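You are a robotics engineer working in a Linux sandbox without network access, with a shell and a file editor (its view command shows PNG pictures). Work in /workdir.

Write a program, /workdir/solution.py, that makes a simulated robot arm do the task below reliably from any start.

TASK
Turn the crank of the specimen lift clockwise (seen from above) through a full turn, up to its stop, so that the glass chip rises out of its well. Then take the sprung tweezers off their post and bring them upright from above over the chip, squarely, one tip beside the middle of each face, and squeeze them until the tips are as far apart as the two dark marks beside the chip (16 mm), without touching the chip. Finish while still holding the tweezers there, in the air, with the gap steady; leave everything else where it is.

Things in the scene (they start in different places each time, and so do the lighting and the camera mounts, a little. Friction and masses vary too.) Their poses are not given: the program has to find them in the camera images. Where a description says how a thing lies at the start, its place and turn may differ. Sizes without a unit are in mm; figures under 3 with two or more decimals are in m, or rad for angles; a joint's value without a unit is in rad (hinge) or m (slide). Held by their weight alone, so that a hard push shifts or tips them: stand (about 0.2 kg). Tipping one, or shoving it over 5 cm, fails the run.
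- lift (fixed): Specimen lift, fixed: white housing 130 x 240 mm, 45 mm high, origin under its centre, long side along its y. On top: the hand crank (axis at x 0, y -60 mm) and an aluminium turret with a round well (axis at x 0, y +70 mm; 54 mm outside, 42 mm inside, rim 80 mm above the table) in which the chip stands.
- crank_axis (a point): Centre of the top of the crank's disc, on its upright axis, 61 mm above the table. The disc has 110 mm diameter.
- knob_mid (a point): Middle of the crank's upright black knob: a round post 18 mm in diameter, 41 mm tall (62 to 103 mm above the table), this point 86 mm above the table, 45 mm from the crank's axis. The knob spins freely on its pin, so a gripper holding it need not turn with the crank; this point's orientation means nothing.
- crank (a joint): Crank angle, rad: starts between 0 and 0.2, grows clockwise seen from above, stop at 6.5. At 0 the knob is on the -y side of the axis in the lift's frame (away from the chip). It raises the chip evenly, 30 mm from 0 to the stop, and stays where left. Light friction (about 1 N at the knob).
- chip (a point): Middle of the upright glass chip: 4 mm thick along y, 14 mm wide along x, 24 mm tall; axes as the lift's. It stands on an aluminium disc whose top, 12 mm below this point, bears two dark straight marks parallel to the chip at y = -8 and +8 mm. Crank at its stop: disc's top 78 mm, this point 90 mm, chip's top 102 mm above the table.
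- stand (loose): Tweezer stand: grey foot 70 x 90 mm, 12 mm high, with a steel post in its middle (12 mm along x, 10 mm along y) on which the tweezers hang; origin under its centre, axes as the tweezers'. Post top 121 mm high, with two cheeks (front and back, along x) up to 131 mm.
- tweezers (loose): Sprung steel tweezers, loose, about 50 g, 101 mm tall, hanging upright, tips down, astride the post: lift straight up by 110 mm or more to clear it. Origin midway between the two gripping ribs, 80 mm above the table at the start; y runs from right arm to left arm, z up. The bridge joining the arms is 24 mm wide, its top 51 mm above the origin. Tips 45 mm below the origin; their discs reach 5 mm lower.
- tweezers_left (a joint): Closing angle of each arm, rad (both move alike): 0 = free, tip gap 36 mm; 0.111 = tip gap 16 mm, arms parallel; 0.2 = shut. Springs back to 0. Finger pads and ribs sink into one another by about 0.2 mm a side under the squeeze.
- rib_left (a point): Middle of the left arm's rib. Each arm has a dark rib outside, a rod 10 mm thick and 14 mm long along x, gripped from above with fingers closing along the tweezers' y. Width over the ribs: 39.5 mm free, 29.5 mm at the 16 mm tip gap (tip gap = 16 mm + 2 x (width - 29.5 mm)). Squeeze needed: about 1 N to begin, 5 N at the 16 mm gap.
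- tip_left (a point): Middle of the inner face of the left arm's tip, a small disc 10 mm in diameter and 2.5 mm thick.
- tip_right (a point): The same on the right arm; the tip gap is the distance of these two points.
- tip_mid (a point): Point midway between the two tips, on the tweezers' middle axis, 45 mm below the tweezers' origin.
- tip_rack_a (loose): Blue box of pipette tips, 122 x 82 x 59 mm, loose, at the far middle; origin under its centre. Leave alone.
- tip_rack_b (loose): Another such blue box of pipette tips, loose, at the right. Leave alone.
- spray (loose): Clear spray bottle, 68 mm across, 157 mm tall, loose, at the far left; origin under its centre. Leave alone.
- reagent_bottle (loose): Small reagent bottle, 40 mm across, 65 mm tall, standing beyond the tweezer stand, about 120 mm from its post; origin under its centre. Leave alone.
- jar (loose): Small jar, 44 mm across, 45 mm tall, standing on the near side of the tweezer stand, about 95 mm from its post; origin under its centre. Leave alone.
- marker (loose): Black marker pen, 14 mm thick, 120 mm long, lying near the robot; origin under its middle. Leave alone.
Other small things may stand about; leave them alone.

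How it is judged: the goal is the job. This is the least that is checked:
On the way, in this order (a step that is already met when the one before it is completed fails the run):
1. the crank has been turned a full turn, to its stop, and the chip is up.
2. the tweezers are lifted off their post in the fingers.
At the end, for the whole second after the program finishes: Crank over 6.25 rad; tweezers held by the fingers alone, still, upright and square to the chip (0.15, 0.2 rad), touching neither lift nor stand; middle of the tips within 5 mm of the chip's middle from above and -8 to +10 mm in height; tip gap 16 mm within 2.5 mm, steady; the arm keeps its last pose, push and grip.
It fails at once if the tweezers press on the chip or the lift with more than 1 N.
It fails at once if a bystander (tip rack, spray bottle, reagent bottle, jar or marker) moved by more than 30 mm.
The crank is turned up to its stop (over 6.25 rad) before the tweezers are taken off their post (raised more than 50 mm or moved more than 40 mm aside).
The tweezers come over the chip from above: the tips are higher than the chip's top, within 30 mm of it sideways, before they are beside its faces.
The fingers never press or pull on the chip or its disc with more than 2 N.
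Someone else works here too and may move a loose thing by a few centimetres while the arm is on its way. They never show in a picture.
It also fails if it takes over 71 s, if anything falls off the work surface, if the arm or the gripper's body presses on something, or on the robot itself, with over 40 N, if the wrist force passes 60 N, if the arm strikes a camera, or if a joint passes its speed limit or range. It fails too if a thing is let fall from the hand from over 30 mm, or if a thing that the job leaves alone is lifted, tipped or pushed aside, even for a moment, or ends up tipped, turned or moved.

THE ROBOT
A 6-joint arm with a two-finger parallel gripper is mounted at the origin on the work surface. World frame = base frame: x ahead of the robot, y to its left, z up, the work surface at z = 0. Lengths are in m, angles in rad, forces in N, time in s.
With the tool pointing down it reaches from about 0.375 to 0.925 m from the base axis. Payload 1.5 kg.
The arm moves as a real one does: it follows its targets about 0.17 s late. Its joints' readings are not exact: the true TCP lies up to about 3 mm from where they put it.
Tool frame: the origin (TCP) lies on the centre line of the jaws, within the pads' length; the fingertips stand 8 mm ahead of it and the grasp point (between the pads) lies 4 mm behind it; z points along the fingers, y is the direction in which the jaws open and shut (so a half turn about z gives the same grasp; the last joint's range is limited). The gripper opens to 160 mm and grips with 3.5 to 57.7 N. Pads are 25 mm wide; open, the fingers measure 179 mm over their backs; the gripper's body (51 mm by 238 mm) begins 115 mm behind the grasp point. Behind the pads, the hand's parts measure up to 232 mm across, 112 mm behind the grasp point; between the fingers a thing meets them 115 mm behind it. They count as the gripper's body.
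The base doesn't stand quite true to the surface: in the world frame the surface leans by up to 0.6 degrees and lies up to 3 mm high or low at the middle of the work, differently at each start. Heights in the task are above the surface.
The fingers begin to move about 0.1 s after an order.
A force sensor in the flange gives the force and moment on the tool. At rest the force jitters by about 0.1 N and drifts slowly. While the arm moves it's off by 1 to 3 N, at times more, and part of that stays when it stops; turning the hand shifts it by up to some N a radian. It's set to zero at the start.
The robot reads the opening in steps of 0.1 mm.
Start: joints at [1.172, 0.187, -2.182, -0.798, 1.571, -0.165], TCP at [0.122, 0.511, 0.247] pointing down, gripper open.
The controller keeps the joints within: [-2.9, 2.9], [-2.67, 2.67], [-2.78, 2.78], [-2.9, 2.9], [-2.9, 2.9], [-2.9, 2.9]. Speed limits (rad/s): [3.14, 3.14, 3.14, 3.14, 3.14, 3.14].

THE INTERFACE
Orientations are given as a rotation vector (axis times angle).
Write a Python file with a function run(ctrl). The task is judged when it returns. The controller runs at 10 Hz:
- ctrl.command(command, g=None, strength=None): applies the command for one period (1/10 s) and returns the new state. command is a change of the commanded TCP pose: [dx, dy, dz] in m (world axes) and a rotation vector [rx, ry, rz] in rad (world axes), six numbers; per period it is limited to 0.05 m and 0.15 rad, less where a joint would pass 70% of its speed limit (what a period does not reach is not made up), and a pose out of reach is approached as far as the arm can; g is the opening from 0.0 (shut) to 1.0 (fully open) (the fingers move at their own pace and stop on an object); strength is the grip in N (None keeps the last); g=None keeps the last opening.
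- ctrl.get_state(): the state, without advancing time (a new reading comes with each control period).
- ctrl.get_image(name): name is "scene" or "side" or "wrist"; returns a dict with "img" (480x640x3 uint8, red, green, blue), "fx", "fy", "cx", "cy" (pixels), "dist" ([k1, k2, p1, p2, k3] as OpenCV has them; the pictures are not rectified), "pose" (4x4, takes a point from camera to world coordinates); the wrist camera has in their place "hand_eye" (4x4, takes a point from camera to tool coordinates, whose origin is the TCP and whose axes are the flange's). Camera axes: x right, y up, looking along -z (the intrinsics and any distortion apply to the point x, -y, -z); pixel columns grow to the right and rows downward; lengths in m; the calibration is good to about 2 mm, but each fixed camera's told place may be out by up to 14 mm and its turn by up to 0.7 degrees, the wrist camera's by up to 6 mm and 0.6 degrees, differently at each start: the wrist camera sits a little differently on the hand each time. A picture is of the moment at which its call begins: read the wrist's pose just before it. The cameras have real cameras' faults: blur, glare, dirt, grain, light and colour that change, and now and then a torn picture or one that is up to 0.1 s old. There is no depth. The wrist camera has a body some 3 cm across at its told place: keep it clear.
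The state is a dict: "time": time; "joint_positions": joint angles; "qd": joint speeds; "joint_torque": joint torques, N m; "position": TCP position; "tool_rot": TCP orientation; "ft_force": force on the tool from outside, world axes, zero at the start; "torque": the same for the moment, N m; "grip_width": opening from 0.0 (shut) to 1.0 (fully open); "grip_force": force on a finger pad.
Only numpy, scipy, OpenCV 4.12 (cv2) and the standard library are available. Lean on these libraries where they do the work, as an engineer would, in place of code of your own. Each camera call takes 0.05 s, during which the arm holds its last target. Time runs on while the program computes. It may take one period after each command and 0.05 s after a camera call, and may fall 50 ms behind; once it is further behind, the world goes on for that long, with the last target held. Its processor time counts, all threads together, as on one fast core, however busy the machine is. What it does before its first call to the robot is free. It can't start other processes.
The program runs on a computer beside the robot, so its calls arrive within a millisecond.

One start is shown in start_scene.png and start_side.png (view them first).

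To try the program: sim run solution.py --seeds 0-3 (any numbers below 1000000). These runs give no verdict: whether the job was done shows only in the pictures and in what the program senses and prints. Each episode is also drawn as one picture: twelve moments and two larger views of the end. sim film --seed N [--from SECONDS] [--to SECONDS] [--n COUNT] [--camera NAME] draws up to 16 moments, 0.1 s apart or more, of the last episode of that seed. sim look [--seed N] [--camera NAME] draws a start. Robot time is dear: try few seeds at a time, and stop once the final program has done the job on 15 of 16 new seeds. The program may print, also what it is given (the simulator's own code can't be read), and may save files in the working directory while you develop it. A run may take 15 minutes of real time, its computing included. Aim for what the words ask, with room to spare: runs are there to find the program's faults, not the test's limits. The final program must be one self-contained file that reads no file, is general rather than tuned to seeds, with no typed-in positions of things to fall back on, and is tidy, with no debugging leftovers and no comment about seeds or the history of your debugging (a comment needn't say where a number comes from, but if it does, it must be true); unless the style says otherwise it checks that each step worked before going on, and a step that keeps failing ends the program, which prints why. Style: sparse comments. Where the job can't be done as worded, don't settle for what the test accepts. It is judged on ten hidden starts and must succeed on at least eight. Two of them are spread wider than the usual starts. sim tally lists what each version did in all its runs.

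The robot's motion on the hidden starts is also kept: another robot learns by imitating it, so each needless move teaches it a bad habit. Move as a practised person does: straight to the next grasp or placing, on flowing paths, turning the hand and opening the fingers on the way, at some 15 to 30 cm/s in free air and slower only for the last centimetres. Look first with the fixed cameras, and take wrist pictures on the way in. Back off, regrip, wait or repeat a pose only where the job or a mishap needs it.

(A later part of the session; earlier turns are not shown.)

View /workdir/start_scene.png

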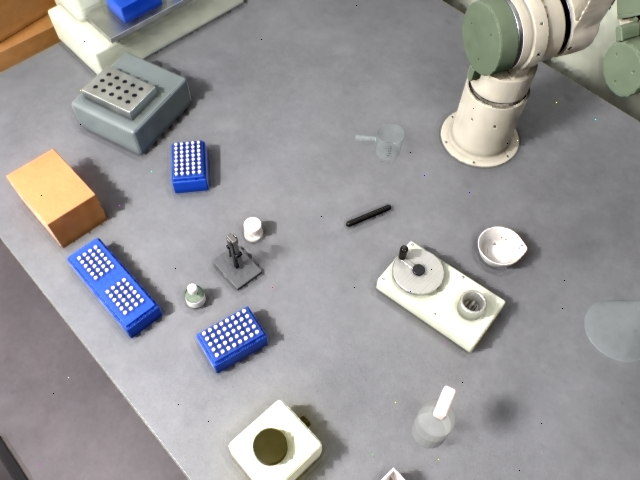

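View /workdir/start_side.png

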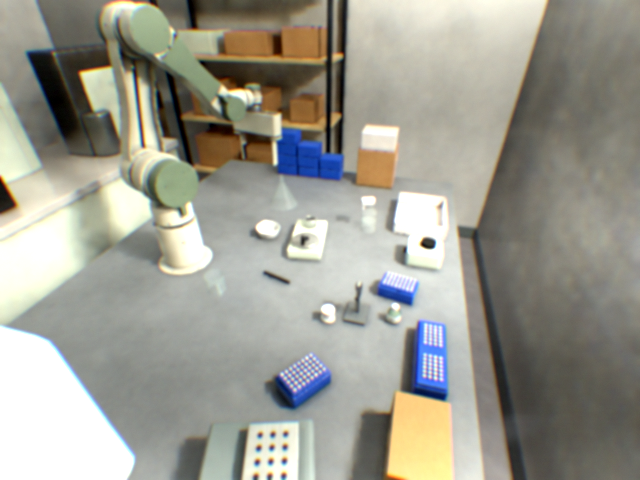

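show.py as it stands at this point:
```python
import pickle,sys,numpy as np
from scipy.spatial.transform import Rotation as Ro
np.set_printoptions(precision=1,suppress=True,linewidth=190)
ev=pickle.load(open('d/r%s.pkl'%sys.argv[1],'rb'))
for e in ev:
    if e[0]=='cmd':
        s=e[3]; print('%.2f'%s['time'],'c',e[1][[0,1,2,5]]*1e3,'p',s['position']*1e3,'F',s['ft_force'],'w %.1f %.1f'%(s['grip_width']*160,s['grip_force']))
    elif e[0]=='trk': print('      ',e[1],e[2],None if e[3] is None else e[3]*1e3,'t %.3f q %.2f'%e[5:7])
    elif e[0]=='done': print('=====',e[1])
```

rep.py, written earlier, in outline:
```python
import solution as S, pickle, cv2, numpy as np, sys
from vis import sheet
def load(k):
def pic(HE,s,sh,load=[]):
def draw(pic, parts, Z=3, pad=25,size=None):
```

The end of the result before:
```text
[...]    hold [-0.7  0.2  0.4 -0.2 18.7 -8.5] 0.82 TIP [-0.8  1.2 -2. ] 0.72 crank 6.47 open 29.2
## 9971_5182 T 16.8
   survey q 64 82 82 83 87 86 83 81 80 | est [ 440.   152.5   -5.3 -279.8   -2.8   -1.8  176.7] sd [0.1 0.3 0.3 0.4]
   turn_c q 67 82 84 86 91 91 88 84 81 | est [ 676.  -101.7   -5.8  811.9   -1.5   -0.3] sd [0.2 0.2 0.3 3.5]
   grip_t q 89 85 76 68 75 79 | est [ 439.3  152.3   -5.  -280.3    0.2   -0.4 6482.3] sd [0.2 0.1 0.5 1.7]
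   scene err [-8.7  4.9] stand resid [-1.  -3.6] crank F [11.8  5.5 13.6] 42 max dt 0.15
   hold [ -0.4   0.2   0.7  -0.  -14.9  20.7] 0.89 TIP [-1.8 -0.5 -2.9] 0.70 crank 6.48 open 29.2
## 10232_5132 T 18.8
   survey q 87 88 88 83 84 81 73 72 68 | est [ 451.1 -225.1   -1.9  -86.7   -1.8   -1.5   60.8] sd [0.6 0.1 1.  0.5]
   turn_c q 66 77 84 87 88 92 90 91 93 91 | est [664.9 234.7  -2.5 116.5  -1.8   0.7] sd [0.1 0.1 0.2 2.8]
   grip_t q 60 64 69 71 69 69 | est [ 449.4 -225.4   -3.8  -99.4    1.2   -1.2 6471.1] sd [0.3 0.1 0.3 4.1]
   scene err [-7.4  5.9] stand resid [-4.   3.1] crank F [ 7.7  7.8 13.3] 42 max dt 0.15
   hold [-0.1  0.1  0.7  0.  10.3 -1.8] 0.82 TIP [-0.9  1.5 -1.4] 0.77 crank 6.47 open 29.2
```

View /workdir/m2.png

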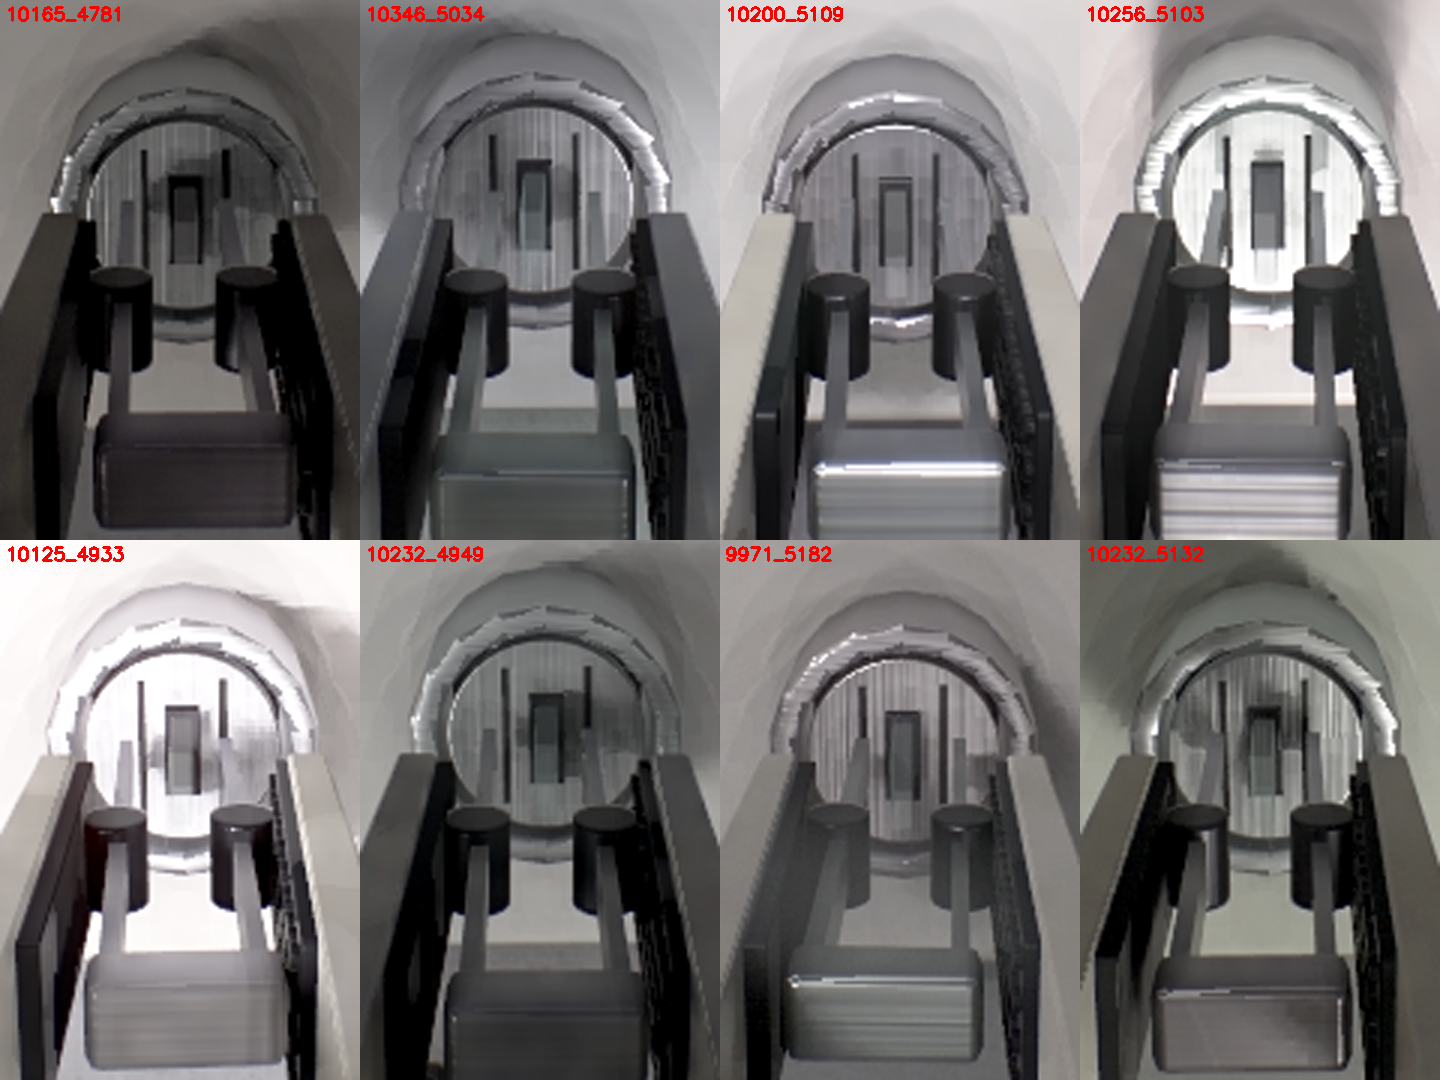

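```bash
cd /workdir; python3 show.py 10232_4949 | awk '/= turn_c/,/= grip_tw/'; cat > paths.py <<'E'
from rep import *
import glob,os
ks=[os.path.basename(f)[1:-4] for f in sorted(glob.glob('d/r*.pkl'),key=os.path.getmtime)[-int(sys.argv[1]):]]
ims=[]
for k in ks:
    ev=load(k)[2]; P=np.array([e[3]['position'] for e in ev if e[0]=='cmd']); t=np.array([e[3]['time'] for e in ev if e[0]=='cmd'])
    im=np.full((620,480,3),255,np.uint8)
    cv2.polylines(im,[np.int32(np.c_[260-P[:,1]*480,370-P[:,0]*480])],False,(0,0,0),1,16)
    cv2.polylines(im,[np.int32(np.c_[260-P[:,1]*480,480-P[:,2]*480])],False,(255,0,0),1,16)
    v=np.linalg.norm(np.diff(P,axis=0),axis=1)/np.diff(t)
    cv2.polylines(im,[np.int32(np.c_[t[1:]*23,610-v*400])],False,(0,0,255),1,16); cv2.putText(im,k,(5,20),0,.6,(0,0,255),1); ims.append(im)
cv2.imwrite('m.png',sheet(ims,4))
E
python3 paths.py 8
```

View /workdir/m.png

```text
===== turn_crank
9.86 c [0.  0.  7.8 0. ] p [ 426.4 -281.9   83.8] F [1.1 1.4 0.1] w 49.7 0.0
9.96 c [-0.  -0.4 15.6  0. ] p [ 425.  -281.2   86.4] F [ 0.5  1.1 -1.6] w 56.9 0.0
10.06 c [ 0.3 -0.6 20.   0. ] p [ 425.4 -281.5   97.7] F [ 1.5  1.2 -1. ] w 57.9 0.0
10.16 c [ 0.2 -0.5 20.   0. ] p [ 426.1 -282.1  114.8] F [ 0.3  2.3 -0.5] w 58.0 0.0
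10.26 c [ 1.6  7.3 19.8 30. ] p [ 426.8 -282.8  134.6] F [0.9 1.5 0.7] w 58.0 0.0
10.36 c [ 2.9 15.1 18.4 60. ] p [ 427.6 -279.8  154.6] F [-0.2  0.3  1.4] w 58.0 0.0
10.46 c [ 4.2 22.  14.9 90. ] p [ 429.8 -269.4  173.8] F [ 0.7 -0.7 -0.3] w 58.0 0.0
10.56 c [ 5.  25.7  8.  90. ] p [ 433.6 -251.9  190.8] F [ 1.1  0.2 -1. ] w 58.0 0.0
10.66 c [ 5.4 27.4  0.7 90. ] p [ 439.3 -229.9  203.6] F [0.3 0.1 1.9] w 58.0 0.0
10.76 c [ 5.4 27.5  0.3 90. ] p [ 444.1 -203.8  208.7] F [0.9 1.6 1.4] w 58.0 0.0
10.86 c [ 5.4 27.5  0.2 90. ] p [ 448.7 -176.3  209.5] F [ 1.3  1.4 -0. ] w 58.0 0.0
10.96 c [ 5.5 27.5  0.1 90. ] p [ 453.9 -148.8  209.8] F [ 0.5  1.1 -0.4] w 58.0 0.0
11.06 c [ 5.5 27.5  0.  90. ] p [ 459.1 -121.4  209.8] F [0.4 0.8 0.2] w 58.0 0.0
11.16 c [ 5.5 27.5  0.  90. ] p [464.5 -94.  209.9] F [-0.7  0.2  0.4] w 58.0 0.0
11.26 c [ 5.5 27.5  0.  90. ] p [469.5 -66.5 209.9] F [ 1.2  0.4 -0.2] w 58.0 0.0
11.36 c [ 5.5 27.5  0.  90. ] p [474.8 -39.1 210.1] F [-1.3  0.3 -0.1] w 58.0 0.0
11.46 c [ 5.5 27.5 -0.  90. ] p [480.4 -11.8 210.1] F [ 0.4  0.3 -0.7] w 58.0 0.0
11.56 c [ 5.5 27.5 -0.  90. ] p [485.9  15.5 210.1] F [0.  0.2 0.6] w 58.0 0.0
11.66 c [ 5.5 27.5 -0.  90. ] p [491.3  42.9 210. ] F [-1.1 -0.  -0.8] w 58.0 0.0
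11.76 c [ 5.5 27.5 -0.  90. ] p [496.8  70.2 209.9] F [ 0.5 -0.8 -2. ] w 58.0 0.0
       StandTrack 1 None t 0.150 q 0.62
11.91 c [  8.3  41.2   0.  135. ] p [504.  106.2 209.8] F [ 0.1 -3.   0.3] w 58.0 0.0
       StandTrack 0 [ 524.9  267.7   -0.9 3419.6   -1.     0.6] t 0.148 q 0.63
12.06 c [  7.4  36.9   0.1 135. ] p [511.9 144.7 209.8] F [-1.2 -1.7  0.9] w 58.0 0.0
       StandTrack 0 [ 523.   274.9   -1.  3473.8   -1.1   -2.1] t 0.140 q 0.78
12.21 c [ 1.3 31.5  0.1 67.5] p [519.1 182.2 209.6] F [ 0.9 -1.1  0.4] w 58.0 0.0
       StandTrack 0 [ 522.9  274.1   -1.5 3457.2   -0.3   -0.5] t 0.020 q 0.76
12.36 c [  0.5  25.2 -16.3   0. ] p [522.3 215.3 209.2] F [-0.7 -1.1  0.3] w 58.0 0.0
       StandTrack 0 [ 522.9  273.5   -1.  3449.9    1.2   -0. ] t 0.020 q 0.84
12.51 c [ -0.4  17.4  -8.1 -67.5] p [521.8 241.7 196.3] F [ 0.1  1.  -0.2] w 58.0 0.0
       StandTrack 0 [ 523.1  273.4   -0.1 3441.     3.5   -2.5] t 0.020 q 0.78
12.66 c [   0.3    4.1   -3.8 -135. ] p [521.1 260.8 185.7] F [-0.3  1.1 -1.2] w 58.0 0.0
       StandTrack 0 [ 522.1  272.9    0.1 3448.8    1.9    2.1] t 0.020 q 0.84
12.81 c [   0.5    0.8   -4.7 -135. ] p [521.5 268.6 180.8] F [-0.3  0.7 -0.6] w 58.0 0.0
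       StandTrack 0 [ 522.   272.8    0.1 3458.8    2.3    1.8] t 0.020 q 0.88
12.96 c [   0.3    0.2   -4.9 -135. ] p [522.2 270.7 176.4] F [-0.1  1.1 -0.5] w 58.0 0.0
       StandTrack 0 [ 521.8  272.9   -0.2 3454.5    1.7    0.9] t 0.020 q 0.89
13.11 c [   0.2    0.4   -4.4 -135. ] p [523.6 271.6 172.4] F [-0.9  1.6 -0.6] w 58.0 0.0
       StandTrack 0 [ 521.8  273.1    0.2 3456.6    2.5    0.4] t 0.020 q 0.88
13.26 c [  -0.7    0.1   -4.9 -135. ] p [523.7 271.9 167.7] F [-0.1  0.2 -0.1] w 58.0 0.0
       StandTrack 0 [ 521.8  273.4    0.2 3456.1    3.    -0.1] t 0.020 q 0.85
13.41 c [  -0.4    0.2   -6.8 -135. ] p [523.4 272.1 163. ] F [-0.2  0.7 -0.2] w 58.0 0.0
       StandTrack 0 [ 521.8  273.5    0.7 3453.6    2.8   -0.3] t 0.020 q 0.90
13.56 c [ -0.4   0.2 -21.5 -78.4] p [523.6 272.6 156.6] F [-0.5  0.6  1.6] w 58.0 0.0
       StandTrack 0 [ 522.   273.7    1.7 3452.8    3.3   -0.1] t 0.022 q 0.87
13.71 c [ -0.5   0.2 -17.3 -39.2] p [522.8 272.5 138.6] F [-0.5  0.7 -0.8] w 58.0 0.0
       StandTrack 0 [ 522.   273.8    1.7 3456.7    3.7   -0.6] t 0.019 q 0.81
13.86 c [ -0.2   0.3 -13.9 -20.4] p [522.  272.5 120.3] F [-0.4  1.3 -0.8] w 58.0 0.0
       StandTrack 0 [ 522.1  274.     2.1 3458.7    4.9   -1. ] t 0.020 q 0.78
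14.01 c [ -0.    0.2 -11.1  -9.4] p [521.9 272.9 105.7] F [-1.1 -0.1  0.2] w 58.0 0.0
14.11 c [ 0.1  0.1 -5.8 -3.1] p [523.  273.8  98. ] F [0.2 1.9 0.9] w 58.0 0.0
14.21 c [-0.2 -0.1 -4.1 -2.1] p [522.2 273.8  89.6] F [-0.7  0.8 -0.2] w 58.0 0.0
14.31 c [-0.1 -0.1 -2.1 -1.4] p [522.1 273.9  84.2] F [-0.2  1.2 -0.4] w 58.0 0.0
14.41 c [-0.  -0.1 -1.  -0.9] p [522.2 273.9  81.2] F [0.1 0.8 0.3] w 58.0 0.0
14.51 c [-0.  -0.1 -1.  -1.9] p [522.3 273.9  79.7] F [0.  0.7 0.1] w 58.0 0.0
14.61 c [-0.1 -0.1 -0.   0. ] p [522.3 273.9  78.6] F [ 0.5  1.2 -0.2] w 58.0 0.0
14.71 c [-0.1 -0.1 -0.   0. ] p [522.  273.9  77.9] F [-0.5  1.2  0.4] w 50.0 0.0
14.81 c [-0.  -0.1 -0.   0. ] p [521.9 273.8  77.7] F [-0.1  1.3  0.1] w 44.0 0.0
14.91 c [0. 0. 0. 0.] p [521.8 273.7  77.5] F [0.2 1.3 0.1] w 39.7 0.0
15.01 c [0. 0. 0. 0.] p [521.5 273.7  77.2] F [-0.1  1.5 -0.2] w 36.5 2.3
15.11 c [0. 0. 0. 0.] p [521.5 273.6  77.2] F [-0.1  1.3 -0.4] w 33.5 3.5
===== grip_tweezers
```

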